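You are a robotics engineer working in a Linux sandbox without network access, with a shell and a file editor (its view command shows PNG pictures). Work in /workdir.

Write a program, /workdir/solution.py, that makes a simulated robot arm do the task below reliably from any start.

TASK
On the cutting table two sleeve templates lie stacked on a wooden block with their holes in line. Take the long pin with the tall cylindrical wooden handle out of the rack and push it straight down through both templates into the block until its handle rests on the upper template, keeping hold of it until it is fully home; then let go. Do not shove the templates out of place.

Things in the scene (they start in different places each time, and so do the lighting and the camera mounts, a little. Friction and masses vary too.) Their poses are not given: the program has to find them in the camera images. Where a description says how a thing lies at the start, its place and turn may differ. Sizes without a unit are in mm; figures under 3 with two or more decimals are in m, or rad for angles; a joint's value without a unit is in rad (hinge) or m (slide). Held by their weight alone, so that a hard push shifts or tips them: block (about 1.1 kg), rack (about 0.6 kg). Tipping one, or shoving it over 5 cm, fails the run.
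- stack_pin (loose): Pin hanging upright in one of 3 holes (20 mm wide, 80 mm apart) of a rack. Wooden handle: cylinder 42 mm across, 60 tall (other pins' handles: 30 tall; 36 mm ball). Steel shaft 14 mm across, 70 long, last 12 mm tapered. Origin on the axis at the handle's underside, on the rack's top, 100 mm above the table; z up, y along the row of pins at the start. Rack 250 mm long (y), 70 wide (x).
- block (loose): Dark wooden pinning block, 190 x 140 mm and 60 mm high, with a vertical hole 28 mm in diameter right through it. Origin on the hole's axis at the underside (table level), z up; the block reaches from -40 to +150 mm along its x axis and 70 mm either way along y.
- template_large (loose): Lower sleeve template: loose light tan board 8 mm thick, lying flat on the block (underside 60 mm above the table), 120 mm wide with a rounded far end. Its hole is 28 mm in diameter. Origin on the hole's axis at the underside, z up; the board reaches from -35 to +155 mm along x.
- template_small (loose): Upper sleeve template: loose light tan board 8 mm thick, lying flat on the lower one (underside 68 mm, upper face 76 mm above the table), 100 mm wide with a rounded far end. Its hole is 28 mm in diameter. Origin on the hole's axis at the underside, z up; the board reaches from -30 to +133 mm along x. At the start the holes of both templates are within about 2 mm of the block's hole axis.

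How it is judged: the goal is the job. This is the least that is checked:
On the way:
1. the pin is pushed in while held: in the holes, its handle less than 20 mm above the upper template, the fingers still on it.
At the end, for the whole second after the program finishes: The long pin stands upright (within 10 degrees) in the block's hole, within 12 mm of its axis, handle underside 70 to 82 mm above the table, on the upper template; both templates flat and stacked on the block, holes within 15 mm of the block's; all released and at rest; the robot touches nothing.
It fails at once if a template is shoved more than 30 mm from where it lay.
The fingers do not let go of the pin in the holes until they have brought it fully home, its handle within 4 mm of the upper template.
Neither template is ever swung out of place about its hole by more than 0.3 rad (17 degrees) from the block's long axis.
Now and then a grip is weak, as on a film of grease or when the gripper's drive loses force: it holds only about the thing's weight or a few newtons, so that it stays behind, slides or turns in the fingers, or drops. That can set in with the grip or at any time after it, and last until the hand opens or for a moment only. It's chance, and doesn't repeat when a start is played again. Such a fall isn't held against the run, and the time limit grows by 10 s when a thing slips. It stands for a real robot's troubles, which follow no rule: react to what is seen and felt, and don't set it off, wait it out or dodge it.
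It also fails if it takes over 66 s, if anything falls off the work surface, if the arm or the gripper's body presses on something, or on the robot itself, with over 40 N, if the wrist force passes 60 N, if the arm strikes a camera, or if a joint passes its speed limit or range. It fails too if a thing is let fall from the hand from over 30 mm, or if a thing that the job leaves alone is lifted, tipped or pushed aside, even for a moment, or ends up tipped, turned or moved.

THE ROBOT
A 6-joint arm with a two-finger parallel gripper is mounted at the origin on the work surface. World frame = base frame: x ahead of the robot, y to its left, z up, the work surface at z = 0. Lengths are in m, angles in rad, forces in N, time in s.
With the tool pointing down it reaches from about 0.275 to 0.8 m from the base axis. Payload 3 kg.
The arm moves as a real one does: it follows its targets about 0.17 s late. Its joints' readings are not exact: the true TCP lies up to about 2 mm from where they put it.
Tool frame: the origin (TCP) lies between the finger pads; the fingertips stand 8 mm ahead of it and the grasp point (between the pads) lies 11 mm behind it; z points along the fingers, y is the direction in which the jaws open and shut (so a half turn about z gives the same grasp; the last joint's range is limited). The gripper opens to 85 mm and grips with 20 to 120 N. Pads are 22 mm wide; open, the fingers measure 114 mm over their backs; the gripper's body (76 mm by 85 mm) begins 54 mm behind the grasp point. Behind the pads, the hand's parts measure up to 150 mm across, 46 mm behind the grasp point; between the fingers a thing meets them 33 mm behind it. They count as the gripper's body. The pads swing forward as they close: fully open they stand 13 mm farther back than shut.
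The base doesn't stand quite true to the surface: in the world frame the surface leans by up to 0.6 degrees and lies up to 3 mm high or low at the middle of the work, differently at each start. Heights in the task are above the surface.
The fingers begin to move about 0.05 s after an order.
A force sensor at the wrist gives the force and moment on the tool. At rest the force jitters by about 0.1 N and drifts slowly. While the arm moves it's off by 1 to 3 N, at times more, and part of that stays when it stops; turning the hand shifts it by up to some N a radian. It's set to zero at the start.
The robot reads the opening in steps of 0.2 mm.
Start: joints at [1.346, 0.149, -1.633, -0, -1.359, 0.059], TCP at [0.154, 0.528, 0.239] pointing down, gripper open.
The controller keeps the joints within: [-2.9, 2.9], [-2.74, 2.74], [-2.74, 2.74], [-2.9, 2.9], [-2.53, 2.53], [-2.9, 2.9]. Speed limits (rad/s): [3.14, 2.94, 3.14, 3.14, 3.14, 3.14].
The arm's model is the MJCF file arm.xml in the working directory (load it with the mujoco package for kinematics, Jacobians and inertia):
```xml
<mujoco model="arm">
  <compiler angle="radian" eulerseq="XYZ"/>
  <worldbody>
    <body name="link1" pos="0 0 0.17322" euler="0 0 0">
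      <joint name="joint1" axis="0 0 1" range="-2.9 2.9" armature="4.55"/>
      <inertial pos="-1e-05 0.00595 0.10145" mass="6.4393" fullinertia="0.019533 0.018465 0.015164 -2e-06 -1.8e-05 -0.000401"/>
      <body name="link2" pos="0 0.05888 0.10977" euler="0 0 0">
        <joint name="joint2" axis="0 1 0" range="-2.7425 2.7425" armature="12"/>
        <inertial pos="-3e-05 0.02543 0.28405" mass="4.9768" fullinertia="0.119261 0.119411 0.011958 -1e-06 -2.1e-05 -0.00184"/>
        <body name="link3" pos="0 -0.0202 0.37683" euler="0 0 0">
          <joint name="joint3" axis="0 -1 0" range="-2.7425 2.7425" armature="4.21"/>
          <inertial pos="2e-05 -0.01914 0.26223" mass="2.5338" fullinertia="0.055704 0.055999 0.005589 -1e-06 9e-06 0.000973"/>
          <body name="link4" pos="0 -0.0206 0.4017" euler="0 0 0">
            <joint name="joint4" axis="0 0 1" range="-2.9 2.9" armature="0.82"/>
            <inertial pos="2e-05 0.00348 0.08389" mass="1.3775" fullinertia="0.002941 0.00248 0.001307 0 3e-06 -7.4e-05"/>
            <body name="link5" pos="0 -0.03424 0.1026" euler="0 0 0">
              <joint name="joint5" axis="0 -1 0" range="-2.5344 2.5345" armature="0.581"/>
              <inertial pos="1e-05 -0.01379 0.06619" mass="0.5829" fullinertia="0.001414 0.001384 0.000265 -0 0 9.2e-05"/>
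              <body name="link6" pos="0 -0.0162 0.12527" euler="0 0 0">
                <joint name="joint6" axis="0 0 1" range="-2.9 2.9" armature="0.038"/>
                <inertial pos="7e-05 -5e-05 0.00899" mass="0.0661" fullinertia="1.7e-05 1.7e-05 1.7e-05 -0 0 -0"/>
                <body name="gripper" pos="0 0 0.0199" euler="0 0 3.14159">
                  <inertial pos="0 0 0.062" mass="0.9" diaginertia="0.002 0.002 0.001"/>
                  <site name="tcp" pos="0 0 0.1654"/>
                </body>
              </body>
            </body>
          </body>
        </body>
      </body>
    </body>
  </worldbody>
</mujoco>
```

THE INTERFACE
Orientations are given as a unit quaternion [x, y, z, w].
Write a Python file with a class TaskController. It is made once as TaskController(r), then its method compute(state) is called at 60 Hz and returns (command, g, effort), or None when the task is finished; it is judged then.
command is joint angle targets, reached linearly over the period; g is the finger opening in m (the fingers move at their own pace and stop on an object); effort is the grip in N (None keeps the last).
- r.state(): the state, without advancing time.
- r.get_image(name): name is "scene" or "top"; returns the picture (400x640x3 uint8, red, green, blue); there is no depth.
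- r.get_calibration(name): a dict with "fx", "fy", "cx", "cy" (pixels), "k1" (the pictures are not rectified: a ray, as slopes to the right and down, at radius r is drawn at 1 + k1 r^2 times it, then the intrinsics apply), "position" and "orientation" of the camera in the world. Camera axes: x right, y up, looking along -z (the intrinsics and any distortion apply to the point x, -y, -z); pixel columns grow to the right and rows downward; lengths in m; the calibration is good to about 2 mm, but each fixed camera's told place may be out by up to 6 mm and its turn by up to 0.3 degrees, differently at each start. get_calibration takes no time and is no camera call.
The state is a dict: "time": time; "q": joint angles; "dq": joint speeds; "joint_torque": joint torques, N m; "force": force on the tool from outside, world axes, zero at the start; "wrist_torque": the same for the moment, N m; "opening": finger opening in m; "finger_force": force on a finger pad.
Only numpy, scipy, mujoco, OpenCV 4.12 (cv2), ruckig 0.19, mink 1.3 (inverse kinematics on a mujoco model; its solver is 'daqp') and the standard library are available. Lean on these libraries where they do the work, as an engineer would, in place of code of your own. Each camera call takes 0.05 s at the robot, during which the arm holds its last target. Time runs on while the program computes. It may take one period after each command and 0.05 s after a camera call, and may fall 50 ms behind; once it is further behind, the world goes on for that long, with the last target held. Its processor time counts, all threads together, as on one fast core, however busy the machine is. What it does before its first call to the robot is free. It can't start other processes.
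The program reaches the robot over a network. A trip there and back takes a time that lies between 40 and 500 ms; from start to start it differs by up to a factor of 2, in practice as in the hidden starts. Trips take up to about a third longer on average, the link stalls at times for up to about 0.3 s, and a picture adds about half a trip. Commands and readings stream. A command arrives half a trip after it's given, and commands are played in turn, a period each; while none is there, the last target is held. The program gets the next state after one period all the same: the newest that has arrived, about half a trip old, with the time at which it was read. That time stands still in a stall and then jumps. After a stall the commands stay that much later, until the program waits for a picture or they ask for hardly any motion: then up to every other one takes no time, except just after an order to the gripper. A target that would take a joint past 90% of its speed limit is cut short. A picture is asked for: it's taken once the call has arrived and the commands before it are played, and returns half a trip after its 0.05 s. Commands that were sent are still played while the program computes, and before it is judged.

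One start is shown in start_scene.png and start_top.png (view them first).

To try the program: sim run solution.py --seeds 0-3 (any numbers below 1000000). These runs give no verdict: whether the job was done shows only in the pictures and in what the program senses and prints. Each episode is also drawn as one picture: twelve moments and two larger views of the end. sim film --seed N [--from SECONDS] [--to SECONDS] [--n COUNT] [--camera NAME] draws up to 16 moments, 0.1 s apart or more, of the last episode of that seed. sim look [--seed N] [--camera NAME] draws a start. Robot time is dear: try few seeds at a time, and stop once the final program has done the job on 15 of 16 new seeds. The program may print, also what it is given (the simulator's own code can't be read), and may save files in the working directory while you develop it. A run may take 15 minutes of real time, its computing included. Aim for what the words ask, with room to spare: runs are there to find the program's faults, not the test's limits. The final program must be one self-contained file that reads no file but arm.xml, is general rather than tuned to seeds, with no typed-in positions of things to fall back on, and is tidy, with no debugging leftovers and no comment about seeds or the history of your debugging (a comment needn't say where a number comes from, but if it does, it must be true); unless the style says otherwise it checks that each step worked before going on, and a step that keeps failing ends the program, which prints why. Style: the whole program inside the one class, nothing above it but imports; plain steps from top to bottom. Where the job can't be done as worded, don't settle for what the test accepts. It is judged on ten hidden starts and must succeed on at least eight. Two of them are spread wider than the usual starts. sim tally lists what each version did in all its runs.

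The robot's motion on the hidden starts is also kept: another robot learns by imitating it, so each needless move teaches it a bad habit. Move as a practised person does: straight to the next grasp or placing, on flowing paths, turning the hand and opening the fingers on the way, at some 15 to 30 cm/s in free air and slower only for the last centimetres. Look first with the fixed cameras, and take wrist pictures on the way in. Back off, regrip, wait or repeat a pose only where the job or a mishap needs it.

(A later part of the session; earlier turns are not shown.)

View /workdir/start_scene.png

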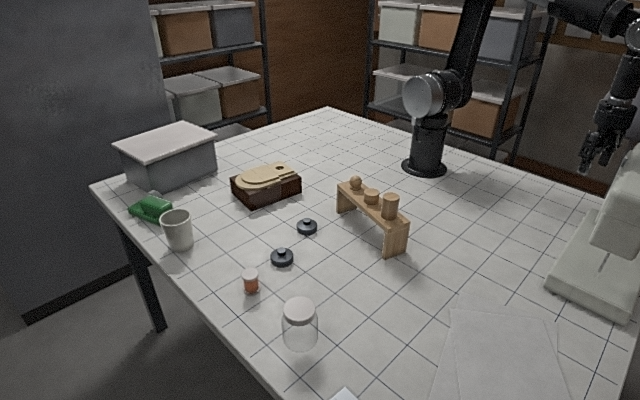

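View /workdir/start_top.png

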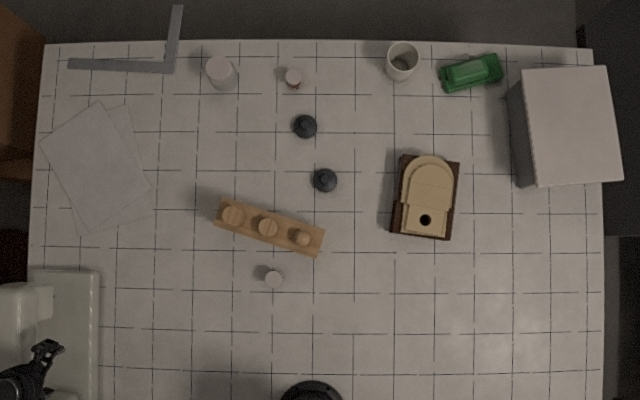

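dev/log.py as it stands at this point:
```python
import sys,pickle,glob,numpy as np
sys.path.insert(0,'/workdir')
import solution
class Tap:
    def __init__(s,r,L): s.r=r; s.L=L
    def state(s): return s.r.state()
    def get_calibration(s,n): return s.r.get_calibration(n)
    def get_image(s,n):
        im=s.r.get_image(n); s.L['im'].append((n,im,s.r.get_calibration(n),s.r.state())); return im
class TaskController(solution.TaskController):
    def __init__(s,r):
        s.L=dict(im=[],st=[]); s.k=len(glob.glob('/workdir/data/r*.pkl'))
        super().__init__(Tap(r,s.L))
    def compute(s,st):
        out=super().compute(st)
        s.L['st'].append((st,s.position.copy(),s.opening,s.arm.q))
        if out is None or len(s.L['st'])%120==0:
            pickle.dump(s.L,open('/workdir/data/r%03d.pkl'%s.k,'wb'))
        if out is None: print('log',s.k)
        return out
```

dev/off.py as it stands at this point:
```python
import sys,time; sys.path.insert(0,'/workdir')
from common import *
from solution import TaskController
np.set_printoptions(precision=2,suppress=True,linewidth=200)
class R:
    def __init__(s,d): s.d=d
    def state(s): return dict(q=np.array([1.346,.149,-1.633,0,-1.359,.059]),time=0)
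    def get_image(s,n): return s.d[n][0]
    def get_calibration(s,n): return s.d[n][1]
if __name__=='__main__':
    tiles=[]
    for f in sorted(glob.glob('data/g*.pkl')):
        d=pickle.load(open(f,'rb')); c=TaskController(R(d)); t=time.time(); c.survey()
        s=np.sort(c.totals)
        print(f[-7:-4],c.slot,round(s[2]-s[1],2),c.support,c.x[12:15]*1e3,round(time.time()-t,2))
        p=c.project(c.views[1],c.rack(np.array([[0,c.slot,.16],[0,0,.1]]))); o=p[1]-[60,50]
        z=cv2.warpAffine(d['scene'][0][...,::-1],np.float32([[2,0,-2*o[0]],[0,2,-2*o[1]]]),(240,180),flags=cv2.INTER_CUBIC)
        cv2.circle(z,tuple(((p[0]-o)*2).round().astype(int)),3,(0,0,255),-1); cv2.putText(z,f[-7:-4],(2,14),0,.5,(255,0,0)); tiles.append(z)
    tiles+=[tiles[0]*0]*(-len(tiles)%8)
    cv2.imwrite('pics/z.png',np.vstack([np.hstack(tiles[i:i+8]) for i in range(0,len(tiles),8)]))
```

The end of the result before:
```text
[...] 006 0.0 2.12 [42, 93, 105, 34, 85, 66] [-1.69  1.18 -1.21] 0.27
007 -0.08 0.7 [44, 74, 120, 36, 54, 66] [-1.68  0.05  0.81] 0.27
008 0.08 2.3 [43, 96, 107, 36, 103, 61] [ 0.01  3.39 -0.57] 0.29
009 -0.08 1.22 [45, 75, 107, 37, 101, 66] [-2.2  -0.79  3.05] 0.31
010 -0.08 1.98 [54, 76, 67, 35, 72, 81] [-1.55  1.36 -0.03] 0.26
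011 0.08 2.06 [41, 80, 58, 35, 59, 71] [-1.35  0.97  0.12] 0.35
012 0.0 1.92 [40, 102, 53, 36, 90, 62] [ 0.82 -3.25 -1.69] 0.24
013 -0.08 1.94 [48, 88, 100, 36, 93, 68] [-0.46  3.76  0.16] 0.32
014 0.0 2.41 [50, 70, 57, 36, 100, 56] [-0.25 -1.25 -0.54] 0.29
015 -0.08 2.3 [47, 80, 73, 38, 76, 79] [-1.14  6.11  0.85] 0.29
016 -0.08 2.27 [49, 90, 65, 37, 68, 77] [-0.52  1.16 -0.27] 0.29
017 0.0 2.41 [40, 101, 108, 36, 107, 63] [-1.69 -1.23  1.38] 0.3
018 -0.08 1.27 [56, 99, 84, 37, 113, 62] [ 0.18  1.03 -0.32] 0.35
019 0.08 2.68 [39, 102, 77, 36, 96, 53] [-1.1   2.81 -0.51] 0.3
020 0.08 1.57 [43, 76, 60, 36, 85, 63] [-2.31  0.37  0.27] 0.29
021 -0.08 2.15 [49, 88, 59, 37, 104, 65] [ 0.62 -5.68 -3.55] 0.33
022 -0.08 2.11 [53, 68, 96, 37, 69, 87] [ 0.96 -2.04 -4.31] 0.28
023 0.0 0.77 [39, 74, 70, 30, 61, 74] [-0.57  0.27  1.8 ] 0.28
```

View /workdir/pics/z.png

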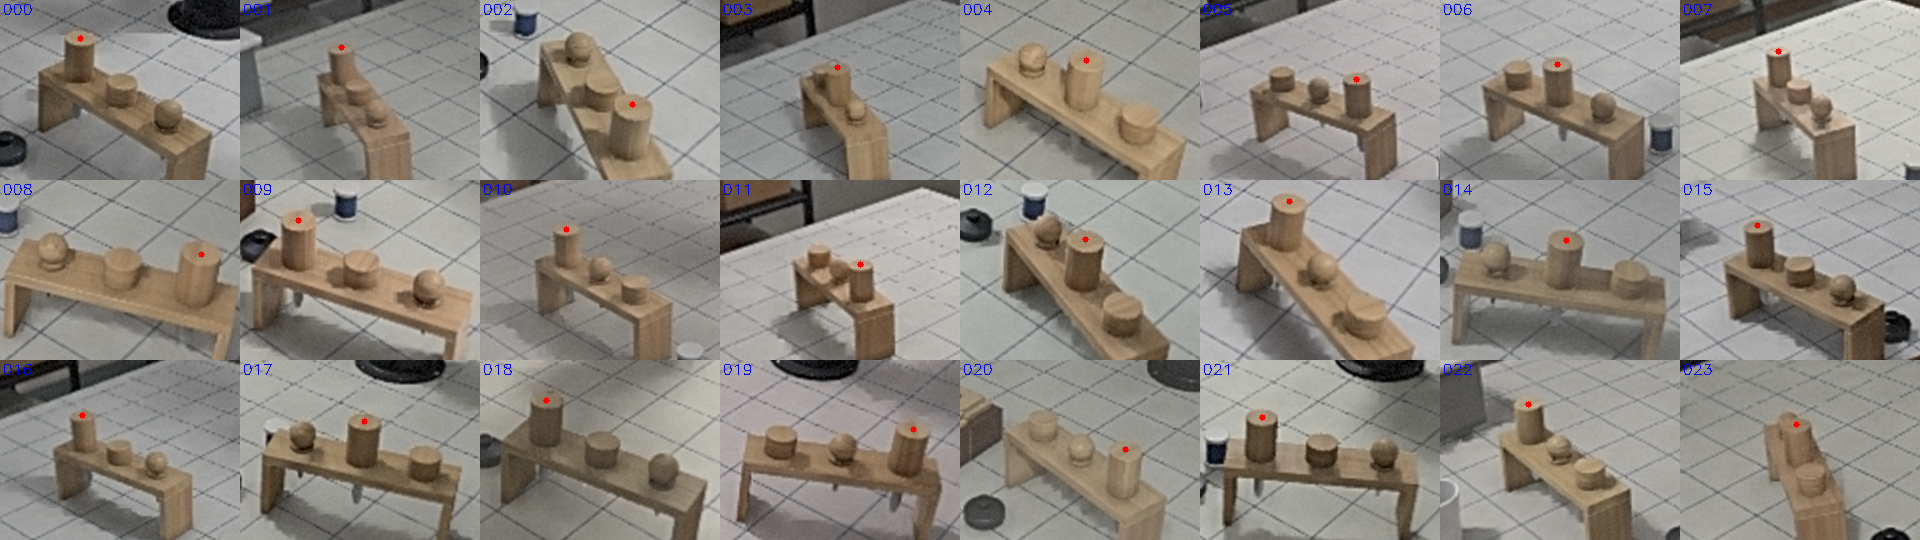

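```bash
cd /workdir; sim run dev/log.py --seeds 0-2; ls pics data | tail -50 | tr '\n' ' '
```

```text
seed 0: ran (17.04 s, 0.17 s of it while the program computed)
  peaks (forces smoothed over 0.04 s; joint_speed as a share of its limit): {'wrist_N': 21.77, 'joint_speed': 0.9}
  printed:
    hit False [-1.33192023 -0.37339155 -8.43864758] [ 0.  0. -8.]
    log 0
seed 1: ran (14.72 s, 0.18 s of it while the program computed)
  peaks (forces smoothed over 0.04 s; joint_speed as a share of its limit): {'wrist_N': 58.17, 'joint_speed': 0.21}
  printed:
    hit True [ 0.05880453 -0.46516561  0.41416884] [ 0.     0.    -5.625]
    log 0
seed 2: stopped at 5.23 s: the force at the wrist passed 60 N (5.23 s, 0.12 s of it while the program computed)
  peaks (forces smoothed over 0.04 s; joint_speed as a share of its limit): {'wrist_N': 62.57, 'joint_speed': 0.9}
seed 0 drawn, picture: /workdir/pics/film_27_0.png
seed 1 drawn, picture: /workdir/pics/film_27_1.png
seed 2 drawn, picture: /workdir/pics/film_27_2.png
3 run
data: g000.pkl g001.pkl g002.pkl g003.pkl g004.pkl g005.pkl g006.pkl g007.pkl g008.pkl g009.pkl g010.pkl g011.pkl g012.pkl g013.pkl g014.pkl g015.pkl g016.pkl g017.pkl g018.pkl g019.pkl g020.pkl g021.pkl g022.pkl g023.pkl r000.pkl  pics: film_27_0.png film_27_1.png film_27_2.png look_1.png look_2.png m_scene.png m_top.png z.png
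```

View /workdir/pics/film_27_0.png

View /workdir/pics/film_27_2.png

```bash
cd /workdir; cat > dev/tr.py <<'E'
from off import *
import mujoco
m=mujoco.MjModel.from_xml_path('arm.xml'); D=mujoco.MjData(m)
def fk(q): D.qpos[:]=q; mujoco.mj_kinematics(m,D); return D.site_xpos[0].copy()
if __name__=='__main__':
    L=pickle.load(open(sys.argv[1],'rb')); a,b,n=float(sys.argv[2]),float(sys.argv[3]),int(sys.argv[4])
    np.set_printoptions(precision=1)
    for i,(st,p,g,q) in enumerate(L['st']):
        if a<=st['time']<=b and i%n==0: print('%.2f'%st['time'],p*1e3,(fk(st['q'])-p)*1e3,st['force'],'g %.0f %.1f ff %.1f'%(g*1e3,st['opening']*1e3,st['finger_force']),st['wrist_torque']*10,'dq %.2f'%abs(st['dq']).max())
E
python dev/tr.py data/r000.pkl 0 20 8
```

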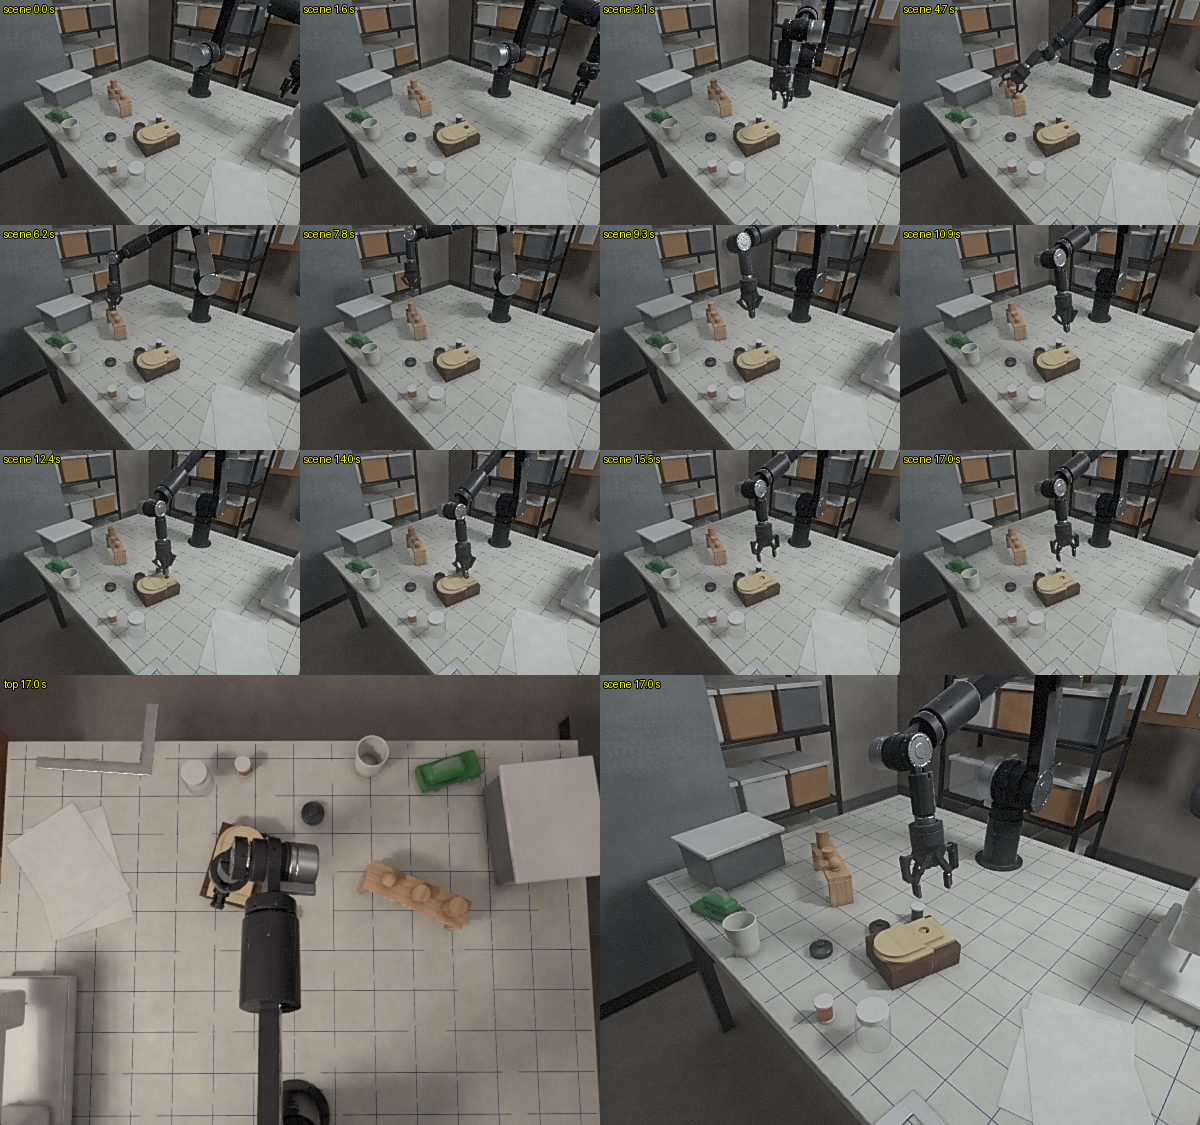

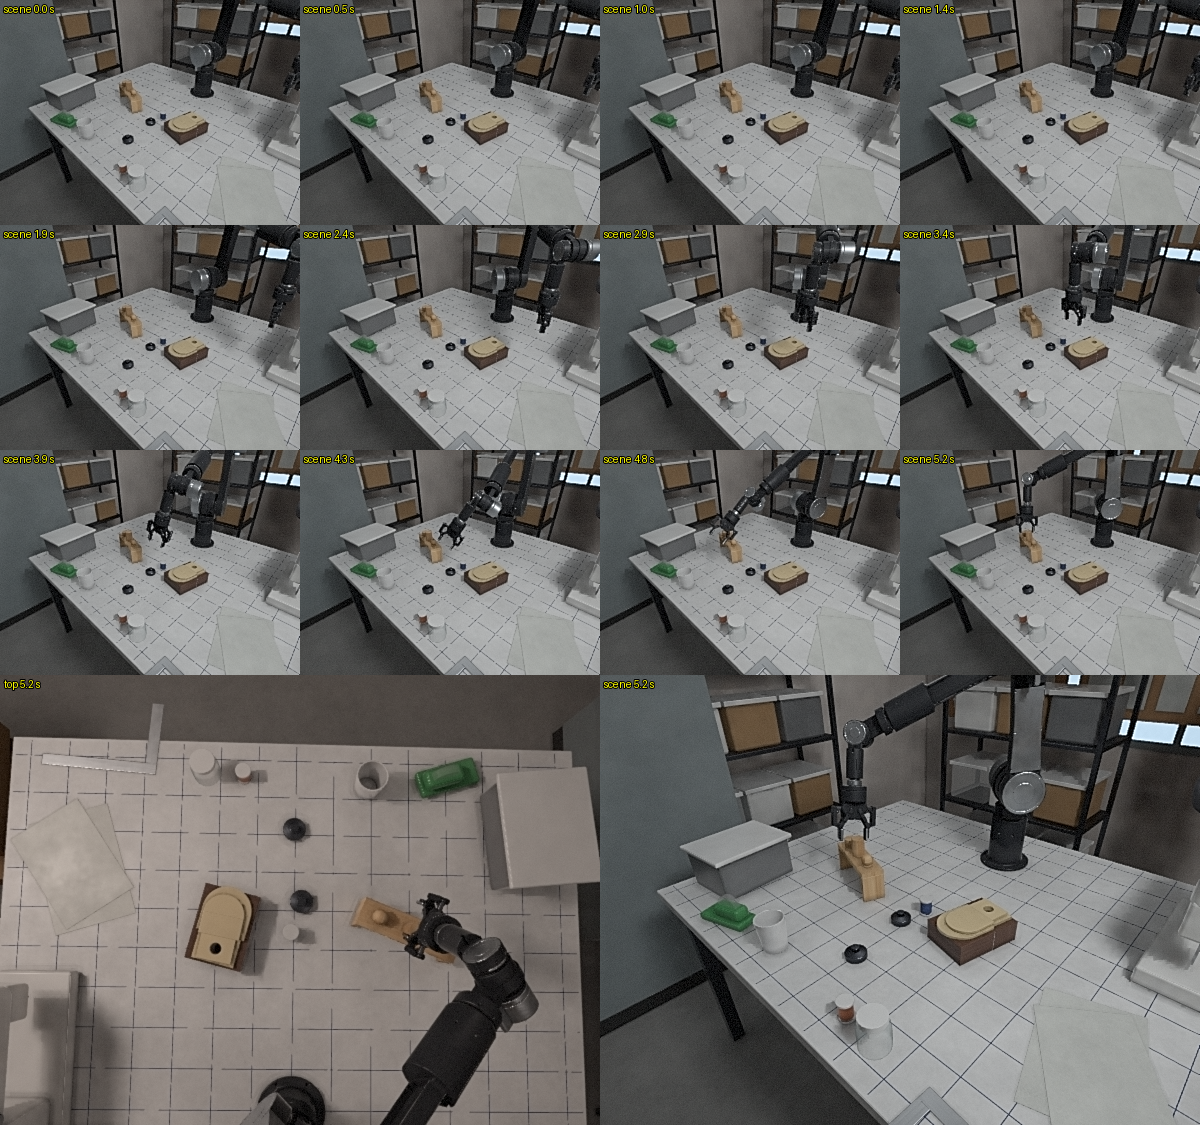

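```text
0.00 [153.9 527.8 238.8] [-0.  0.  0.] [0. 0. 0.] g 72 85.4 ff 0.0 [-0. -0.  0.] dq 0.00
0.85 [157.  527.  238.7] [-3.1  0.7  0.1] [-0. -0.  0.] g 72 85.4 ff 0.0 [-0.1  0.  -0. ] dq 0.00
0.98 [171.8 523.3 238.2] [-17.9   4.5   0.5] [ 0. -0. -0.] g 72 78.8 ff 0.0 [-0.  -0.1 -0.1] dq 0.00
1.12 [199.4 515.  237.4] [-45.5  12.7   1.3] [-0.6  0.3 -0.2] g 72 72.0 ff 0.0 [ 0.1  0.4 -0.2] dq 0.15
1.24 [234.7 502.1 236.4] [-75.   23.9   2.4] [-1.6  0.7 -0.2] g 72 72.0 ff 0.0 [ 0.2  0.6 -0.1] dq 0.48
1.38 [269.8 486.5 235.3] [-90.6  33.7   4. ] [-1.1  1.6 -0.4] g 72 72.0 ff 0.0 [ 0.4  0.7 -0. ] dq 0.94
1.52 [303.9 468.4 234.3] [-94.9  42.4   6.2] [-1.7  1.2  0. ] g 72 72.0 ff 0.0 [0.4 0.7 0. ] dq 1.23
1.65 [336.8 447.9 233.2] [-93.5  49.1   6.2] [-2.1  1.2  0.2] g 72 72.0 ff 0.0 [ 0.2  0.7 -0. ] dq 1.32
1.77 [368.2 425.1 232.1] [-92.6  56.8   6.2] [-3.6  1.  -0.4] g 72 72.0 ff 0.0 [0.2 1.  0.1] dq 1.35
1.92 [398.2 400.1 231.1] [-86.7  62.2   6.1] [-3.3  0.1  0.2] g 72 72.0 ff 0.0 [-0.1  1.3  0.1] dq 1.35
2.05 [426.4 373.  230. ] [-82.5  68.3   6.1] [-3.8 -0.3  0.1] g 72 72.0 ff 0.0 [-0.2  1.6 -0. ] dq 1.35
2.17 [452.8 343.8 228.9] [-81.6  77.2   6.3] [-6.  -0.6 -0.5] g 72 72.0 ff 0.0 [-0.1  1.8 -0.1] dq 1.35
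2.32 [477.2 312.8 227.9] [-72.8  79.7   6.1] [-6.7 -0.4  1. ] g 72 72.0 ff 0.0 [-0.4  2.  -0.1] dq 1.35
2.45 [499.4 280.1 226.8] [-67.3  84.8   6.2] [-7.2 -1.2 -0.3] g 72 72.0 ff 0.0 [-0.7  2.4 -0.1] dq 1.35
2.58 [519.4 245.8 225.7] [-63.   91.5   6.2] [-8.  -2.7  0.4] g 72 72.0 ff 0.0 [-1.   2.5 -0.1] dq 1.35
2.72 [537.1 210.1 224.7] [-55.3  94.    6.2] [-7.8 -1.9 -1.1] g 72 72.0 ff 0.0 [-1.1  2.8 -0.3] dq 1.35
2.85 [552.2 173.1 223.6] [-48.8  98.    6.2] [-8.1 -4.8  0.4] g 72 72.0 ff 0.0 [-1.5  2.8 -0.3] dq 1.35
2.98 [564.8 134.9 222.5] [-42.1 101.5   6.2] [-8.8 -5.6  0.2] g 72 72.0 ff 0.0 [-1.5  3.  -0.6] dq 1.35
3.10 [574.8  95.9 221.5] [-37.  109.1   6.4] [-8.2 -4.7  0.3] g 72 72.0 ff 0.0 [-2.   2.9 -0.5] dq 1.35
3.25 [582.1  56.2 220.4] [-27.8 107.    6.3] [-8.9 -6.8  0.3] g 72 72.0 ff 0.0 [-2.3  3.  -0.5] dq 1.35
3.38 [586.6  15.9 219.3] [-21.2 112.    6.3] [-9.1 -8.5 -0.3] g 72 72.0 ff 0.0 [-2.9  2.8 -0.5] dq 1.08
3.51 [588.4 -24.8 218.3] [-12.7 120.7   7.9] [-8.  -7.9  0. ] g 72 72.0 ff 0.0 [-2.7  2.8 -0.9] dq 0.48
3.65 [587.3 -65.6 217.2] [ -7.4 132.5   1.5] [-9.4 -7.9 -0.8] g 72 72.0 ff 0.0 [-1.8  3.  -1.2] dq 0.61
3.78 [ 583.3 -106.4  216.2] [ -4.1 145.4  -5.4] [-8.7 -8.5  0.4] g 72 72.0 ff 0.0 [-1.4  3.2 -1.4] dq 0.72
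3.91 [ 576.6 -147.   215.1] [  0.8 157.6 -13. ] [-8.2 -8.5 -0.8] g 72 72.0 ff 0.0 [-0.9  3.3 -1.6] dq 0.83
4.05 [ 567.  -187.1  214. ] [  6.8 162.1 -25.2] [-8.4 -9.1 -0.4] g 72 72.0 ff 0.0 [-0.3  3.8 -2.1] dq 0.99
4.17 [ 554.6 -226.6  213. ] [ 16.3 165.9 -38.7] [ -8.3 -10.7  -0.4] g 72 72.0 ff 0.0 [ 0.2  4.  -2.5] dq 1.22
4.32 [ 539.4 -265.3  211.9] [ 30.  156.4 -57.8] [-8.1 -9.9 -0.5] g 72 72.0 ff 0.0 [ 1.   4.4 -3. ] dq 1.72
4.45 [ 522.5 -301.   210.9] [ 49.2 135.4 -77.6] [ -6.4 -11.7  -2.4] g 72 72.0 ff 0.0 [ 0.9  4.8 -3.8] dq 2.51
4.57 [ 509.4 -325.2  207.8] [ 84.  128.9 -70.7] [ -7.7 -15.9  -2.5] g 72 72.0 ff 0.0 [-1.   6.8 -6.2] dq 2.70
4.71 [ 503.  -336.1  193.8] [163.2 156.8  -2.8] [ -2.6 -14.5  -0.7] g 72 72.0 ff 0.0 [-0.8  4.8 -4. ] dq 2.81
4.85 [ 502.2 -337.5  173.9] [186.5 162.2  51.1] [  0.8 -12.7  -1.2] g 72 72.0 ff 0.0 [-1.9  3.7 -3.4] dq 2.82
4.98 [ 502.2 -337.5  153.9] [128.8 107.1  60.8] [  2.5 -12.6   0.4] g 72 72.0 ff 0.0 [-3.3  2.4 -3. ] dq 2.81
5.12 [ 502.2 -337.5  134.2] [40.9 26.8 56.5] [ -6.3 -18.5  -1.4] g 72 72.0 ff 0.0 [-8.   4.8 -3.1] dq 1.03
5.25 [ 502.2 -337.5  121.6] [11.2  4.2 47.7] [ -3.6 -17.   -1.2] g 72 72.0 ff 0.0 [-6.5  3.2 -2.4] dq 0.24
5.38 [ 502.2 -337.5  119.8] [ 4.5  1.3 30.6] [ -2.9 -14.2  -0.8] g 72 72.0 ff 0.0 [-5.5  2.2 -2.1] dq 0.28
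5.52 [ 502.2 -337.5  119.8] [1.  1.4 8.9] [ -3.2 -15.2  -0.7] g 0 72.0 ff 0.4 [-5.8  1.3 -2. ] dq 0.18
5.65 [ 502.2 -337.5  119.8] [ 0.1  1.5 -0.7] [ -1.6 -14.5   0.1] g 0 67.3 ff 0.9 [-5.4 -0.8 -1.9] dq 0.05
5.78 [ 502.2 -337.5  119.8] [-0.5  1.2 -2.8] [  1.3 -13.8   3.6] g 0 47.9 ff 1.8 [-4.  -7.2 -1.8] dq 0.02
5.92 [ 502.2 -337.5  119.8] [-0.4  0.9 -2.9] [ -1.2 -13.9  -0.4] g 0 27.5 ff 0.6 [-4.5 -0.6 -2. ] dq 0.01
6.05 [ 502.2 -337.5  119.8] [-0.6  1.2 -3.2] [ -1.5 -12.1   3.2] g 0 7.6 ff 0.0 [-1.8 -0.5 -1.4] dq 0.00
6.18 [ 502.2 -337.5  119.8] [-1.1  1.6 -4.2] [ -2.5 -13.9  -0.9] g 0 0.0 ff 0.0 [-4.5  1.6 -2. ] dq 0.01
6.61 [ 502.2 -337.5  119.9] [-1.5  1.1 -4.5] [ -1.8 -12.2   0.8] g 0 0.0 ff 0.4 [-2.1  0.3 -1.4] dq 0.00
6.74 [ 502.2 -337.5  124.4] [-1.5  1.1 -9. ] [ -1.8 -12.2   0.9] g 0 0.0 ff 0.4 [-2.1 -0.1 -1.3] dq 0.00
6.87 [ 502.2 -337.5  142.1] [ -1.5   1.1 -26.7] [ -1.9 -12.3   0.8] g 0 0.0 ff 0.4 [-2.1  0.2 -1.3] dq 0.00
7.00 [ 502.2 -337.5  168.2] [ -1.5   1.1 -52.8] [ -1.8 -12.2   0.9] g 0 0.0 ff 0.4 [-2.1  0.1 -1.5] dq 0.00
7.13 [ 502.2 -337.5  194.8] [ -4.1   3.5 -76.3] [ -3.4 -13.7  -2.4] g 0 0.0 ff 0.0 [-5.1  2.4 -1.8] dq 0.29
7.28 [ 502.2 -337.5  221.5] [ -3.1   2.3 -77.6] [ -2.6 -15.1  -2. ] g 0 0.0 ff 0.1 [-5.6  2.  -2.1] dq 0.35
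7.41 [ 503.4 -335.4  244.2] [ -3.3  -0.9 -72.9] [ -3.3 -14.1  -1.3] g 0 0.0 ff 0.0 [-5.6  2.4 -1.9] dq 0.39
7.53 [ 510.6 -322.7  254. ] [-10.2 -13.9 -59.3] [ -2.7 -14.3  -1.6] g 0 0.0 ff 0.0 [-5.7  2.3 -2. ] dq 0.40
7.67 [ 524.  -296.8  254.8] [-22.9 -39.6 -32.5] [ -3.4 -14.2  -1.7] g 0 0.0 ff 0.0 [-5.5  2.4 -2.1] dq 0.34
7.81 [ 540.1 -260.8  254.8] [-36.9 -72.6 -12.9] [ -3.3 -15.4  -1.2] g 0 0.0 ff 0.0 [-6.4  2.7 -2.2] dq 0.21
7.94 [ 554.2 -222.7  254.8] [-40.5 -92.2  -5.5] [ -4.  -15.   -1.1] g 0 0.0 ff 0.0 [-6.2  2.8 -2.2] dq 0.36
8.07 [ 565.6 -183.8  254.8] [ -35.5 -101.7   -2. ] [ -3.  -14.   -1.9] g 0 0.0 ff 0.0 [-6.2  2.4 -2. ] dq 0.46
8.20 [ 574.3 -144.5  254.8] [ -28.5 -108.2    0.6] [ -3.7 -14.4  -1. ] g 0 0.0 ff 0.0 [-6.2  2.1 -1.9] dq 0.50
8.34 [ 580.3 -104.8  254.8] [ -20.6 -106.9    0.5] [ -3.3 -15.3  -0.9] g 0 0.0 ff 0.0 [-6.2  2.2 -1.8] dq 0.50
8.47 [583.6 -65.  254.8] [ -14.1 -109.9    0.4] [ -3.5 -15.   -1.9] g 0 0.0 ff 0.0 [-6.1  2.  -2.1] dq 0.50
8.61 [584.1 -25.3 254.8] [  -6.4 -107.5    0.4] [ -3.1 -15.4  -2.6] g 0 0.0 ff 0.0 [-6.3  2.  -1.9] dq 0.50
8.74 [582.   14.3 254.8] [   0.7 -107.1    0.4] [ -2.3 -14.5  -1.5] g 0 0.0 ff 0.0 [-6.3  2.  -1.5] dq 0.50
8.86 [577.2  53.4 254.8] [   7.5 -111.2    0.4] [ -3.4 -14.7  -2.6] g 0 0.0 ff 0.0 [-6.4  1.7 -1.6] dq 0.50
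9.00 [569.8  91.8 254.8] [  14.6 -107.3    0.4] [ -3.3 -15.3  -1.1] g 0 0.0 ff 0.0 [-6.5  1.8 -1.5] dq 0.50
9.14 [561.5 123.8 254.7] [ 19.6 -97.3   0.5] [ -2.4 -14.7  -1.5] g 0 0.0 ff 0.0 [-6.5  1.4 -1.5] dq 0.50
9.28 [555.7 142.6 248.8] [ 19.6 -77.7   6.5] [ -2.9 -14.5  -1.5] g 0 0.0 ff 0.0 [-6.4  1.7 -1.4] dq 0.47
9.41 [553.7 148.5 231.6] [ 14.  -48.7  23.6] [ -3.8 -14.3  -0.8] g 0 0.0 ff 0.0 [-6.5  1.7 -1.3] dq 0.42
9.54 [553.7 148.7 214.5] [  7.3 -22.   38.8] [ -3.2 -14.1  -1.9] g 0 0.0 ff 0.0 [-5.8  1.6 -1.2] dq 0.28
9.66 [553.7 148.7 208.7] [ 3.3 -8.1 36. ] [ -2.9 -14.6  -1.5] g 0 0.0 ff 0.0 [-6.3  1.5 -1.3] dq 0.21
9.81 [553.7 148.7 208.5] [ 0.8 -1.9 22. ] [ -3.2 -14.5  -1. ] g 0 0.0 ff 0.0 [-6.4  1.2 -1.4] dq 0.26
10.51 [553.7 148.7 208.2] [-0.5 -0.2 -2.6] [ -3.1 -14.2  -1.6] g 0 0.0 ff 0.0 [-6.4  1.5 -1.1] dq 0.00
10.65 [553.7 148.7 201.7] [-0.5 -0.2  3.8] [ -3.  -14.3  -1.5] g 0 0.0 ff 0.0 [-6.6  1.4 -1. ] dq 0.00
10.79 [553.7 148.7 191.1] [-0.5 -0.2 14.3] [ -3.3 -14.4  -1.4] g 0 0.0 ff 0.0 [-6.4  1.2 -1.2] dq 0.01
10.91 [553.7 148.7 180.4] [-0.3 -0.2 22.8] [ -2.7 -14.5  -1.4] g 0 0.0 ff 0.0 [-6.3  1.2 -1.2] dq 0.09
11.05 [553.7 148.7 169.8] [-0.5 -0.2 24.5] [ -2.6 -14.3  -1.5] g 0 0.0 ff 0.0 [-6.4  1.4 -1.3] dq 0.15
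11.19 [553.7 148.7 159.1] [-0.8 -0.2 23.6] [ -3.7 -14.1  -2. ] g 0 0.0 ff 0.0 [-6.4  1.5 -1.2] dq 0.16
11.32 [553.7 148.7 148.4] [-0.8 -0.2 23.6] [ -3.9 -14.8  -1.9] g 0 0.0 ff 0.0 [-6.5  1.5 -1.2] dq 0.16
11.44 [553.7 148.7 137.8] [-0.8 -0.2 24.9] [ -3.2 -14.9  -2.3] g 0 0.0 ff 0.0 [-6.4  1.5 -1.2] dq 0.16
11.57 [553.7 148.7 127.1] [-0.9 -0.2 24.9] [ -3.  -14.4  -1.5] g 0 0.0 ff 0.0 [-6.5  1.4 -1.3] dq 0.16
11.72 [553.7 148.7 116.4] [-0.9 -0.3 24.1] [ -2.9 -14.8  -1.4] g 0 0.0 ff 0.0 [-6.4  1.3 -1.2] dq 0.16
11.86 [553.7 148.7 107.6] [-1.  -0.3 21.5] [ -3.6 -14.7  -1.5] g 0 0.0 ff 0.0 [-6.4  1.6 -1.1] dq 0.16
11.99 [553.7 148.7 104.5] [-1.1 -0.3 13.8] [ -3.1 -14.5  -1.7] g 0 0.0 ff 0.0 [-6.5  1.4 -1.3] dq 0.16
12.12 [553.7 148.7 102.5] [-1.3 -0.3  5.8] [ -2.8 -14.7  -1.9] g 0 0.0 ff 0.0 [-6.6  1.4 -1.2] dq 0.12
12.26 [553.7 148.7 100.5] [-1.5 -0.3  1.6] [ -3.5 -13.9  -1.7] g 0 0.0 ff 0.0 [-6.4  1.5 -1.2] dq 0.06
12.39 [553.7 148.7  98.5] [-1.2 -0.3  1.1] [ -3.6 -14.3  -1.5] g 0 0.0 ff 0.0 [-6.3  1.5 -1.2] dq 0.04
12.52 [553.7 148.7  96.5] [-1.1 -0.3  1.2] [ -2.9 -14.2  -1.6] g 0 0.0 ff 0.0 [-6.4  1.4 -1.3] dq 0.03
12.65 [553.7 148.7  94.5] [-1.2 -0.4  1.1] [ -3.  -14.3  -1.4] g 0 0.0 ff 0.0 [-6.4  1.4 -1.2] dq 0.03
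12.79 [553.7 148.7  92.5] [-1.3 -0.4  0.9] [ -3.  -14.   -1.7] g 0 0.0 ff 0.0 [-6.4  1.1 -1.2] dq 0.03
12.93 [553.7 148.7  90.7] [-1.3 -0.4  0.7] [ -3.  -14.8  -1.5] g 0 0.0 ff 0.0 [-6.6  1.4 -1.3] dq 0.03
13.06 [553.7 148.7  90.5] [-1.3 -0.4 -1.2] [ -2.9 -14.5  -1.4] g 0 0.0 ff 0.0 [-6.3  1.5 -1.3] dq 0.03
13.19 [553.7 148.7  90.5] [-1.4 -0.4 -3.2] [ -3.1 -14.3  -1.3] g 0 0.0 ff 0.0 [-6.5  1.2 -1.2] dq 0.03
13.32 [553.7 148.7  90.5] [-1.4 -0.4 -4.3] [ -3.5 -14.9  -0.8] g 0 0.0 ff 0.3 [-6.5  1.5 -1.2] dq 0.01
13.46 [553.7 148.7  90.5] [-1.3 -0.4 -4.4] [ -3.8 -14.7  -0.6] g 0 -0.0 ff 0.4 [-6.3  1.8 -1.2] dq 0.00
13.57 [553.7 148.7  90.5] [-1.3 -0.4 -4.4] [ -3.8 -14.8  -0.6] g 0 -0.0 ff 0.4 [-6.3  1.8 -1.2] dq 0.00
14.02 [553.7 148.7  90.5] [-1.3 -0.4 -4.4] [ -3.8 -14.7  -0.5] g 72 -0.0 ff 0.4 [-6.4  2.  -1.1] dq 0.00
14.15 [553.7 148.7  90.5] [-1.3 -0.4 -4.4] [ -4.3 -14.4   0.9] g 72 5.8 ff 1.2 [-5.8  2.1 -1.1] dq 0.01
14.28 [553.7 148.7  90.5] [-1.2 -0.4 -4.2] [ -2.9 -14.5  10.3] g 72 17.1 ff 36.2 [-1.5  2.  -0.8] dq 0.00
14.42 [553.7 148.7  92.9] [-1.2 -0.3 -6.6] [ -3.3 -14.    8.4] g 72 17.5 ff 36.0 [-1.9  2.1 -0.8] dq 0.00
14.54 [553.7 148.7 107.1] [ -1.2  -0.3 -20.8] [ -3.3 -14.1   8.2] g 72 17.5 ff 36.0 [-1.8  2.3 -0.8] dq 0.00
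14.67 [553.7 148.7 132.2] [ -1.2  -0.3 -45.9] [ -3.3 -14.2   8.3] g 72 17.5 ff 36.0 [-1.8  2.1 -0.8] dq 0.00
14.81 [553.7 148.7 158.8] [ -2.8  -0.2 -72. ] [ -2.7 -14.3  -2.9] g 72 17.7 ff 32.0 [-6.7  1.6 -1.3] dq 0.18
14.94 [553.7 148.7 180.1] [ -7.3   1.2 -78.4] [ -3.9 -14.7  -2.4] g 72 29.3 ff 0.0 [-6.3  1.7 -1. ] dq 0.35
15.08 [553.7 148.7 188.1] [ -4.7   3.1 -57.1] [ -3.5 -13.7  -1.7] g 72 51.4 ff 0.0 [-6.4  1.3 -1.2] dq 0.39
15.20 [553.7 148.7 188.5] [ -4.5   4.5 -35.3] [ -3.  -14.8  -1.4] g 72 68.5 ff 0.0 [-6.5  1.2 -1.2] dq 0.34
15.33 [553.7 148.7 188.5] [ -3.6   4.1 -16.4] [ -3.6 -14.1  -1.8] g 72 72.0 ff 0.0 [-6.3  1.6 -1.1] dq 0.19
```

```bash
cd /workdir; python - <<'E'
import pickle,numpy as np
np.set_printoptions(precision=1,suppress=True,linewidth=200)
L=pickle.load(open('data/r000.pkl','rb'))
S=L['st']
for i in range(0,len(S),12):
    st=S[i][0]; print('%.2f'%st['time'],(st['q']-S[max(i-20,0)][3])*1e3,st['dq']*100,st['joint_torque'], np.round(st['q'],2).tolist())
E
python -c "import matplotlib; print(matplotlib.__version__)"
```

```text
0.00 [ 0. -0. -0.  0. -0.  0.] [ 0.1 -0.1 -0.1 -0.  -0.1 -0. ] [ -0.  -34.8  25.3  -0.7  -0.    0. ] [1.35, 0.15, -1.63, 0.0, -1.36, 0.06]
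0.91 [ 0.  0. -0. -0. -0.  0.] [-0.1 -0.1 -0.  -0.1  0.2 -0.1] [ -0.  -39.5  27.9  -0.7  -0.   -0. ] [1.35, 0.15, -1.63, 0.0, -1.36, 0.06]
1.12 [ 1.  -0.1 -0.1  0.  -0.  -2.9] [ -0.5  -0.1   0.1   0.1  -0.  -14.6] [-16.4 -35.1  27.9  -0.7   0.   -0.9] [1.35, 0.15, -1.63, 0.0, -1.36, 0.05]
1.31 [ 8.5 -2.9 -2.1  0.1 -0.7  5.2] [-25.6  -0.1   0.1   0.2   0.1 -69.6] [-22.7 -17.2  34.2  -0.7   0.5  -1.2] [1.32, 0.15, -1.63, 0.0, -1.36, -0.02]
1.52 [14.3 -8.4 -2.3  0.2 -2.6 18.4] [ -48.     3.4    3.2   -0.    -0.1 -123.4] [-21.8   1.2  31.4  -0.8   1.6  -1.3] [1.24, 0.15, -1.63, 0.0, -1.36, -0.24]
1.72 [16.9 -8.5 -2.6  0.4 -4.8 28.3] [ -51.7    4.4    3.2    0.    -0.1 -134. ] [-19.7  -2.3  31.8  -1.    2.8  -1.3] [1.14, 0.16, -1.62, 0.0, -1.36, -0.5]
1.92 [17.  -8.5 -2.6  0.6 -4.1 29.4] [ -52.     4.5    3.4    0.1    0.8 -135.1] [-19.6  -2.4  31.7  -1.1   2.3  -1.3] [1.04, 0.17, -1.62, 0.0, -1.36, -0.78]
2.11 [21.3 -8.9 -2.9  0.7 -4.1 41. ] [ -52.1    4.3    3.5    0.1    1.1 -135.2] [-19.6  -2.6  31.8  -1.2   2.2  -1.3] [0.94, 0.18, -1.61, 0.0, -1.35, -1.04]
2.32 [17.  -8.5 -2.6  0.8 -4.  29.5] [ -52.     4.3    3.4    0.     0.7 -135.3] [-19.6  -2.9  31.7  -1.3   2.2  -1.3] [0.83, 0.19, -1.6, 0.0, -1.35, -1.33]
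2.52 [17.  -8.5 -2.6  0.9 -4.  29.5] [ -52.1    4.4    3.4   -0.1    1.  -135.4] [-19.6  -3.1  31.7  -1.4   2.2  -1.3] [0.72, 0.19, -1.6, 0.0, -1.35, -1.6]
2.72 [17.  -8.5 -2.6  0.9 -4.  29.5] [ -52.1    4.5    3.5    0.     1.  -135.3] [-19.6  -3.4  31.7  -1.4   2.2  -1.4] [0.62, 0.2, -1.59, 0.0, -1.35, -1.88]
2.92 [17.  -8.5 -2.6  0.9 -4.  29.5] [ -52.     4.5    3.5   -0.     0.9 -135.4] [-19.6  -3.6  31.7  -1.4   2.2  -1.3] [0.52, 0.21, -1.58, 0.0, -1.35, -2.15]
3.10 [25.7 -9.2 -3.2  0.8 -4.2 52.5] [ -51.9    4.3    3.5    0.1    0.9 -135.4] [-19.6  -3.8  31.7  -1.3   2.2  -1.3] [0.42, 0.22, -1.57, 0.0, -1.34, -2.41]
3.32 [17.  -8.5 -2.6  0.7 -4.  29.6] [ -52.1    4.4    3.7    0.     0.9 -135.4] [-19.7  -4.1  31.7  -1.3   2.2  -1.3] [0.31, 0.23, -1.57, 0.0, -1.34, -2.7]
3.51 [12.8 -7.   4.8 11.3 -4.3 31.9] [-14.4   0.2  -6.4 -48.2  14.8 -32.9] [ -5.9 -30.8  -2.3  -7.1   3.1  -0.8] [0.24, 0.23, -1.57, -0.04, -1.33, -2.87]
3.72 [ 4.2  5.8 13.1 17.8 -7.7  5.4] [ -2.9 -18.4 -45.9 -66.9  39.1   0.1] [-12.2 -66.3   0.4  -7.6   3.6  -1.3] [0.23, 0.22, -1.63, -0.16, -1.28, -2.89]
3.91 [  4.6  11.3  25.9  27.9 -18.6   5.4] [ -6.2 -28.9 -70.8 -82.7  63.3  -0. ] [-14.7 -59.3  -1.4  -8.6   4.   -2.2] [0.22, 0.17, -1.74, -0.3, -1.18, -2.89]
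4.12 [  5.3  10.4  25.6  24.8 -18.5   5.4] [ -21.8  -30.5  -91.7 -109.8   93.    -0. ] [-21.4 -50.8  -1.6 -10.3   4.8  -2.3] [0.19, 0.11, -1.91, -0.5, -1.02, -2.89]
4.32 [  8.8   9.2  29.4  28.8 -21.9   5.4] [ -73.   -22.9 -105.9 -171.7  152.4    0. ] [-44.7 -41.6  -3.  -15.4   7.6  -2.3] [0.11, 0.05, -2.11, -0.77, -0.78, -2.89]
4.52 [ 109.4   11.    64.7  141.3 -133.7   23.8] [-146.2   -4.8  -34.8 -268.6  234.7   69.9] [-17.7   4.5  48.5 -13.9   5.    1.3] [-0.14, 0.02, -2.29, -1.23, -0.37, -2.88]
4.71 [  362.8  -194.5  -560.8  1143.9 -1132.1  -731.5] [ -94.3   40.7  128.3 -281.2  277.7  160.5] [-27.3  26.8  49.2 -13.4   6.6   1.4] [-0.36, 0.06, -2.18, -1.76, 0.13, -2.61]
4.92 [ 227.4 -105.4 -275.7  556.8 -546.  -231.3] [-112.8   50.4  139.5 -282.4  276.6  109.3] [-39.1  16.8  36.2 -13.    5.8   1.1] [-0.57, 0.15, -1.89, -2.34, 0.71, -2.31]
5.12 [ 44.3 -25.8 -36.   95.3 -86.6 -28.6] [ -53.6   33.9   36.3 -102.7   67.9   22.4] [ 12.9 -22.7   0.9   4.4  -3.    0.8] [-0.78, 0.25, -1.68, -2.8, 1.12, -2.18]
5.32 [  4.9 -10.7   5.9  14.    0.4  -4. ] [ -1.3  15.5  -7.  -12.2 -11.2  -0.2] [-9.   0.5  0.5 -2.  -4.5  0.7] [-0.81, 0.29, -1.67, -2.89, 1.15, -2.17]
5.52 [ 1.8 -6.6  4.8  2.7  7.5  2.5] [  0.1  13.1 -10.4  -1.6 -17.8  -3.4] [ -8.8 -12.4  11.   -2.4  -2.   -0.8] [-0.81, 0.33, -1.69, -2.9, 1.1, -2.17]
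5.72 [ 1.1 -1.5  1.9  1.5  2.5  1.1] [ 0.2  1.1 -1.3 -3.4 -2.1 -0.5] [-10.7  -8.8   7.1  -3.   -2.   -0.8] [-0.81, 0.34, -1.7, -2.9, 1.08, -2.17]
5.92 [ 1.1 -1.   1.1 -0.   0.4  0.3] [-0.8  0.3 -0.1 -0.6 -0.1  0.2] [-12.9  -3.9   4.7  -2.6  -2.   -0.7] [-0.81, 0.34, -1.7, -2.9, 1.08, -2.17]
6.11 [ 1.1 -0.8  0.  -0.   0.4  0.4] [-0.1  1.2 -0.7 -0.1  0.   0. ] [-14.9  -4.7   7.1  -2.6  -2.2  -0.8] [-0.81, 0.34, -1.7, -2.9, 1.08, -2.17]
6.61 [-0.1  0.4 -0.5  0.   0.4 -0.3] [-0.  -0.  -0.  -0.  -0.1  0. ] [-13.4  -6.6   7.4  -2.6  -2.7  -0.7] [-0.81, 0.34, -1.7, -2.9, 1.08, -2.17]
6.81 [-0.1  0.4 -0.5  0.   0.4 -0.3] [0.  0.  0.  0.1 0.1 0.1] [-13.4  -6.6   7.4  -2.6  -2.9  -0.7] [-0.81, 0.34, -1.7, -2.9, 1.08, -2.17]
7.00 [ 0.   1.5 -1.2  0.  -1.5 -0.6] [ 0.1  0.1 -0.2  0.  -0.2  0. ] [-14.9 -33.2  16.5  -2.7   0.8  -0.4] [-0.81, 0.34, -1.7, -2.9, 1.08, -2.17]
7.21 [-0.5  8.7 -7.2 -0.1 -1.7 -1.6] [ -1.9 -18.8  18.7  -0.   33.8   5.3] [-12.4 -67.5  36.6  -2.6   2.7   0.8] [-0.82, 0.33, -1.69, -2.9, 1.12, -2.17]
7.41 [-0.4  6.8 -6.  -0.1 -7.2 -2.6] [ -1.8 -16.2  21.9   0.1  39.    6.8] [-12.3 -53.4  33.1  -2.6   2.9   0.8] [-0.82, 0.29, -1.65, -2.9, 1.2, -2.16]
7.61 [-0.3  6.4 -7.4 -0.1 -8.5 -2.6] [ -0.7 -11.8  25.7  -0.   38.1   8.3] [-10.8 -51.1  32.1  -2.5   2.7   0.8] [-0.82, 0.26, -1.6, -2.9, 1.27, -2.14]
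7.81 [-6.3  4.6 -8.1 -0.1 -9.9  0.5] [14.  -6.7 11.1 -0.  16.7 21.2] [ 24.7 -49.6  26.6  -2.5   1.8   0.9] [-0.82, 0.24, -1.56, -2.9, 1.33, -2.11]
8.01 [-7.9  2.  -0.9 -0.1 -2.9 -0.3] [41.9 -4.4  0.2  0.1  1.5 40.4] [ 22.3 -52.4  20.2  -2.4   2.1   0.9] [-0.76, 0.23, -1.56, -2.9, 1.35, -2.05]
8.20 [-16.1   2.7   8.6  -0.1  -0.8  -9.8] [49.5 -5.  -4.9 -0.1  0.1 47.8] [ 19.5 -51.6   6.6  -2.4   1.9   1. ] [-0.67, 0.22, -1.56, -2.9, 1.35, -1.96]
8.41 [-12.3   2.3   7.9  -0.1   0.8  -6.6] [50.  -5.1 -5.8 -0.  -0.1 48.9] [ 19.  -51.8   8.6  -2.4   1.    1. ] [-0.56, 0.21, -1.57, -2.9, 1.35, -1.86]
8.61 [-12.3   2.3   8.   -0.1   2.4  -6.7] [50.  -5.  -5.8  0.  -0.2 48.9] [ 19.  -51.3   8.5  -2.4   0.2   1. ] [-0.46, 0.2, -1.58, -2.9, 1.35, -1.76]
8.80 [-16.4   2.7   8.4  -0.1   3.9 -10.9] [50.  -5.  -5.9  0.   0.  49. ] [ 19.  -51.    8.5  -2.4  -0.6   1. ] [-0.37, 0.19, -1.59, -2.9, 1.35, -1.66]
9.00 [-16.4   2.7   8.4  -0.1   5.3 -10.9] [50.1 -5.  -5.5 -0.   0.1 49. ] [ 19.  -50.7   8.5  -2.4  -1.4   1. ] [-0.27, 0.18, -1.61, -2.9, 1.35, -1.56]
9.21 [-12.3   2.3   8.   -0.1   6.6  -6.9] [49.5 -4.9 -5.7  0.   0.2 47.6] [ 16.8 -49.9   8.7  -2.4  -2.2   0.9] [-0.16, 0.17, -1.62, -2.9, 1.35, -1.46]
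9.41 [-16.6   2.7   8.4  -0.1   7.6 -12.2] [42.1 -4.2 -5.   0.  -1.7 40.2] [ 13.8 -48.2   8.5  -2.4  -2.7   0.9] [-0.07, 0.16, -1.63, -2.9, 1.35, -1.37]
9.61 [-12.2   1.5   7.   -0.1   4.2 -10.7] [ 21.    0.  -16.6  -0.  -20.3  15.4] [  8.5 -35.3   3.9  -2.4  -3.2   0.8] [-0.01, 0.16, -1.64, -2.9, 1.33, -1.31]
9.81 [ -3.8 -10.6  10.9  -0.1  14.7  -0.1] [  3.9   5.4 -17.7   0.  -25.7   0. ] [10.3  9.1  7.5 -2.4 -2.8  0.6] [0.02, 0.16, -1.68, -2.9, 1.29, -1.3]
10.59 [-0.  -0.1 -0.  -0.1 -0.2  0.2] [ 0.1  0.2 -0.2  0.  -0.2 -0.2] [11.7 -3.2  8.5 -2.2 -2.3 -0.8] [0.02, 0.18, -1.71, -2.9, 1.24, -1.3]
10.79 [ 0.   0.  -0.1 -0.1 -0.2  0. ] [ 0.1  0.3 -0.6  0.  -1.  -0.2] [11.8 -2.   7.6 -2.2 -2.4 -0.8] [0.02, 0.18, -1.71, -2.9, 1.24, -1.31]
10.98 [-0.  -0.6  0.6 -0.1  0.1 -0. ] [  0.5   4.9  -8.3  -0.  -13.5  -2.2] [11.9  1.4  6.2 -2.1 -2.7 -0.8] [0.02, 0.18, -1.72, -2.9, 1.23, -1.31]
11.19 [-0.1 -0.3  0.5 -0.1  1.3  0.3] [  0.7   6.6  -8.9   0.1 -16.   -2.7] [11.8 -1.5  7.8 -2.1 -2.5 -0.8] [0.02, 0.2, -1.74, -2.9, 1.2, -1.31]
11.39 [-0.1 -0.4  0.8 -0.1  1.5  0.3] [  0.9   7.3  -8.5  -0.  -16.2  -2.7] [11.8 -1.3  7.5 -2.1 -2.5 -0.8] [0.02, 0.21, -1.75, -2.9, 1.16, -1.32]
11.57 [-0.2 -1.9  2.1 -0.1  4.3  0.7] [  1.    7.8  -7.9  -0.1 -16.3  -2.6] [11.8 -1.3  7.4 -2.1 -2.5 -0.8] [0.03, 0.22, -1.77, -2.9, 1.14, -1.32]
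11.78 [-0.2 -2.1  2.  -0.1  4.2  0.7] [  1.    8.5  -7.1  -0.  -16.3  -2.4] [11.9 -1.4  7.2 -2.  -2.5 -0.8] [0.03, 0.24, -1.78, -2.9, 1.1, -1.33]
11.99 [-0.1 -0.8  0.7 -0.1  1.5  0.3] [  0.9   9.2  -6.4   0.1 -16.   -2.3] [11.9 -1.6  7.  -2.  -2.5 -0.8] [0.03, 0.26, -1.8, -2.9, 1.07, -1.33]
12.18 [-0.3 -2.1  1.4 -0.1  4.3  0.7] [ 0.6  5.8 -3.4  0.  -9.2 -1.2] [11.7 -7.6  8.1 -2.  -2.1 -0.8] [0.03, 0.28, -1.81, -2.9, 1.04, -1.34]
12.39 [-0.  -0.5  0.5 -0.1  1.1  0.1] [ 0.2  1.8 -1.   0.1 -3.6 -0.6] [11.7 -4.6  6.9 -2.  -2.3 -0.8] [0.03, 0.28, -1.81, -2.9, 1.03, -1.34]
12.59 [-0.  -0.6  0.3 -0.1  0.6  0.1] [ 0.2  1.9 -1.2  0.  -3.1 -0.5] [11.7 -4.2  6.8 -1.9 -2.3 -0.8] [0.03, 0.29, -1.81, -2.9, 1.02, -1.34]
12.79 [-0.  -0.4  0.2 -0.1  0.5  0.1] [ 0.2  2.  -1.  -0.1 -2.9 -0.4] [11.7 -4.4  6.7 -1.9 -2.3 -0.8] [0.03, 0.29, -1.82, -2.9, 1.02, -1.34]
12.98 [-0.1 -0.5  0.3 -0.1  0.8  0.1] [ 0.3  2.  -0.9  0.1 -3.  -0.3] [11.7 -4.4  6.7 -1.9 -2.3 -0.8] [0.03, 0.29, -1.82, -2.9, 1.01, -1.34]
13.19 [-0.  -0.4  0.2 -0.1  0.6  0.1] [ 0.2  1.9 -0.9 -0.1 -2.7 -0.3] [11.7 -5.3  6.8 -1.8 -2.2 -0.8] [0.03, 0.3, -1.82, -2.9, 1.01, -1.34]
13.39 [-0.  -0.1  0.2 -0.   0.3  0. ] [ 0.   0.1  0.  -0.1 -0.2 -0.1] [11.7 -4.9  6.4 -1.8 -2.3 -0.8] [0.03, 0.3, -1.82, -2.9, 1.0, -1.34]
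13.57 [ 0.  -0.1  0.2 -0.   0.1  0. ] [-0.  -0.1 -0.1  0.  -0.1  0.1] [11.7 -4.7  6.1 -1.8 -2.3 -0.8] [0.03, 0.3, -1.82, -2.9, 1.0, -1.34]
14.08 [ 0.  -0.1  0.2 -0.1  0.  -0. ] [-0.  -0.1 -0.2 -0.   0.   0.1] [11.7 -3.7  5.3 -1.7 -2.4 -0.8] [0.03, 0.3, -1.82, -2.9, 1.0, -1.34]
14.28 [-0.  -0.2  0.3  0.1  0.  -0.3] [-0.1  0.3 -0.1 -0.2 -0.4  0. ] [11.7 -3.5  5.1 -1.7 -2.4 -0.7] [0.03, 0.3, -1.82, -2.9, 1.0, -1.34]
14.48 [ 0.  -0.2  0.3  0.1  0.  -0.3] [ 0.   0.1 -0.   0.  -0.2  0.1] [11.7 -3.4  5.1 -1.7 -2.3 -0.7] [0.03, 0.3, -1.82, -2.9, 1.0, -1.34]
14.67 [ 0.1  0.2  0.1  0.1 -0.6 -0.4] [ 0.   0.1  0.  -0.   0.1  0. ] [ 10.9 -15.2   7.6  -1.7  -1.   -0.6] [0.03, 0.3, -1.82, -2.9, 1.0, -1.34]
14.88 [ 2.3 11.8 -9.5 -0.1 -6.7 -2.7] [ -0.  -16.1   8.2   1.1  37.9   5.2] [  1.1 -76.7  40.5  -1.6   2.9   0.8] [0.03, 0.29, -1.82, -2.9, 1.03, -1.34]
15.08 [  7.1  11.1  -9.4  -0.1 -12.   -3.5] [  0.  -21.4  18.1  -0.1  39.1   6. ] [-10.6 -51.4  30.9  -1.6   3.    0.8] [0.03, 0.25, -1.79, -2.9, 1.1, -1.33]
15.28 [  9.9  10.7 -11.9  -0.1 -16.1  -4.3] [ -2.5 -12.5  14.6   0.   26.1   5. ] [-13.9 -45.3  29.2  -1.6   2.1   0.8] [0.03, 0.21, -1.76, -2.9, 1.17, -1.32]
Traceback (most recent call last):
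  File "<string>", line 1, in <module>
    import matplotlib; print(matplotlib.__version__)
    ^^^^^^^^^^^^^^^^^
ModuleNotFoundError: No module named 'matplotlib'
```

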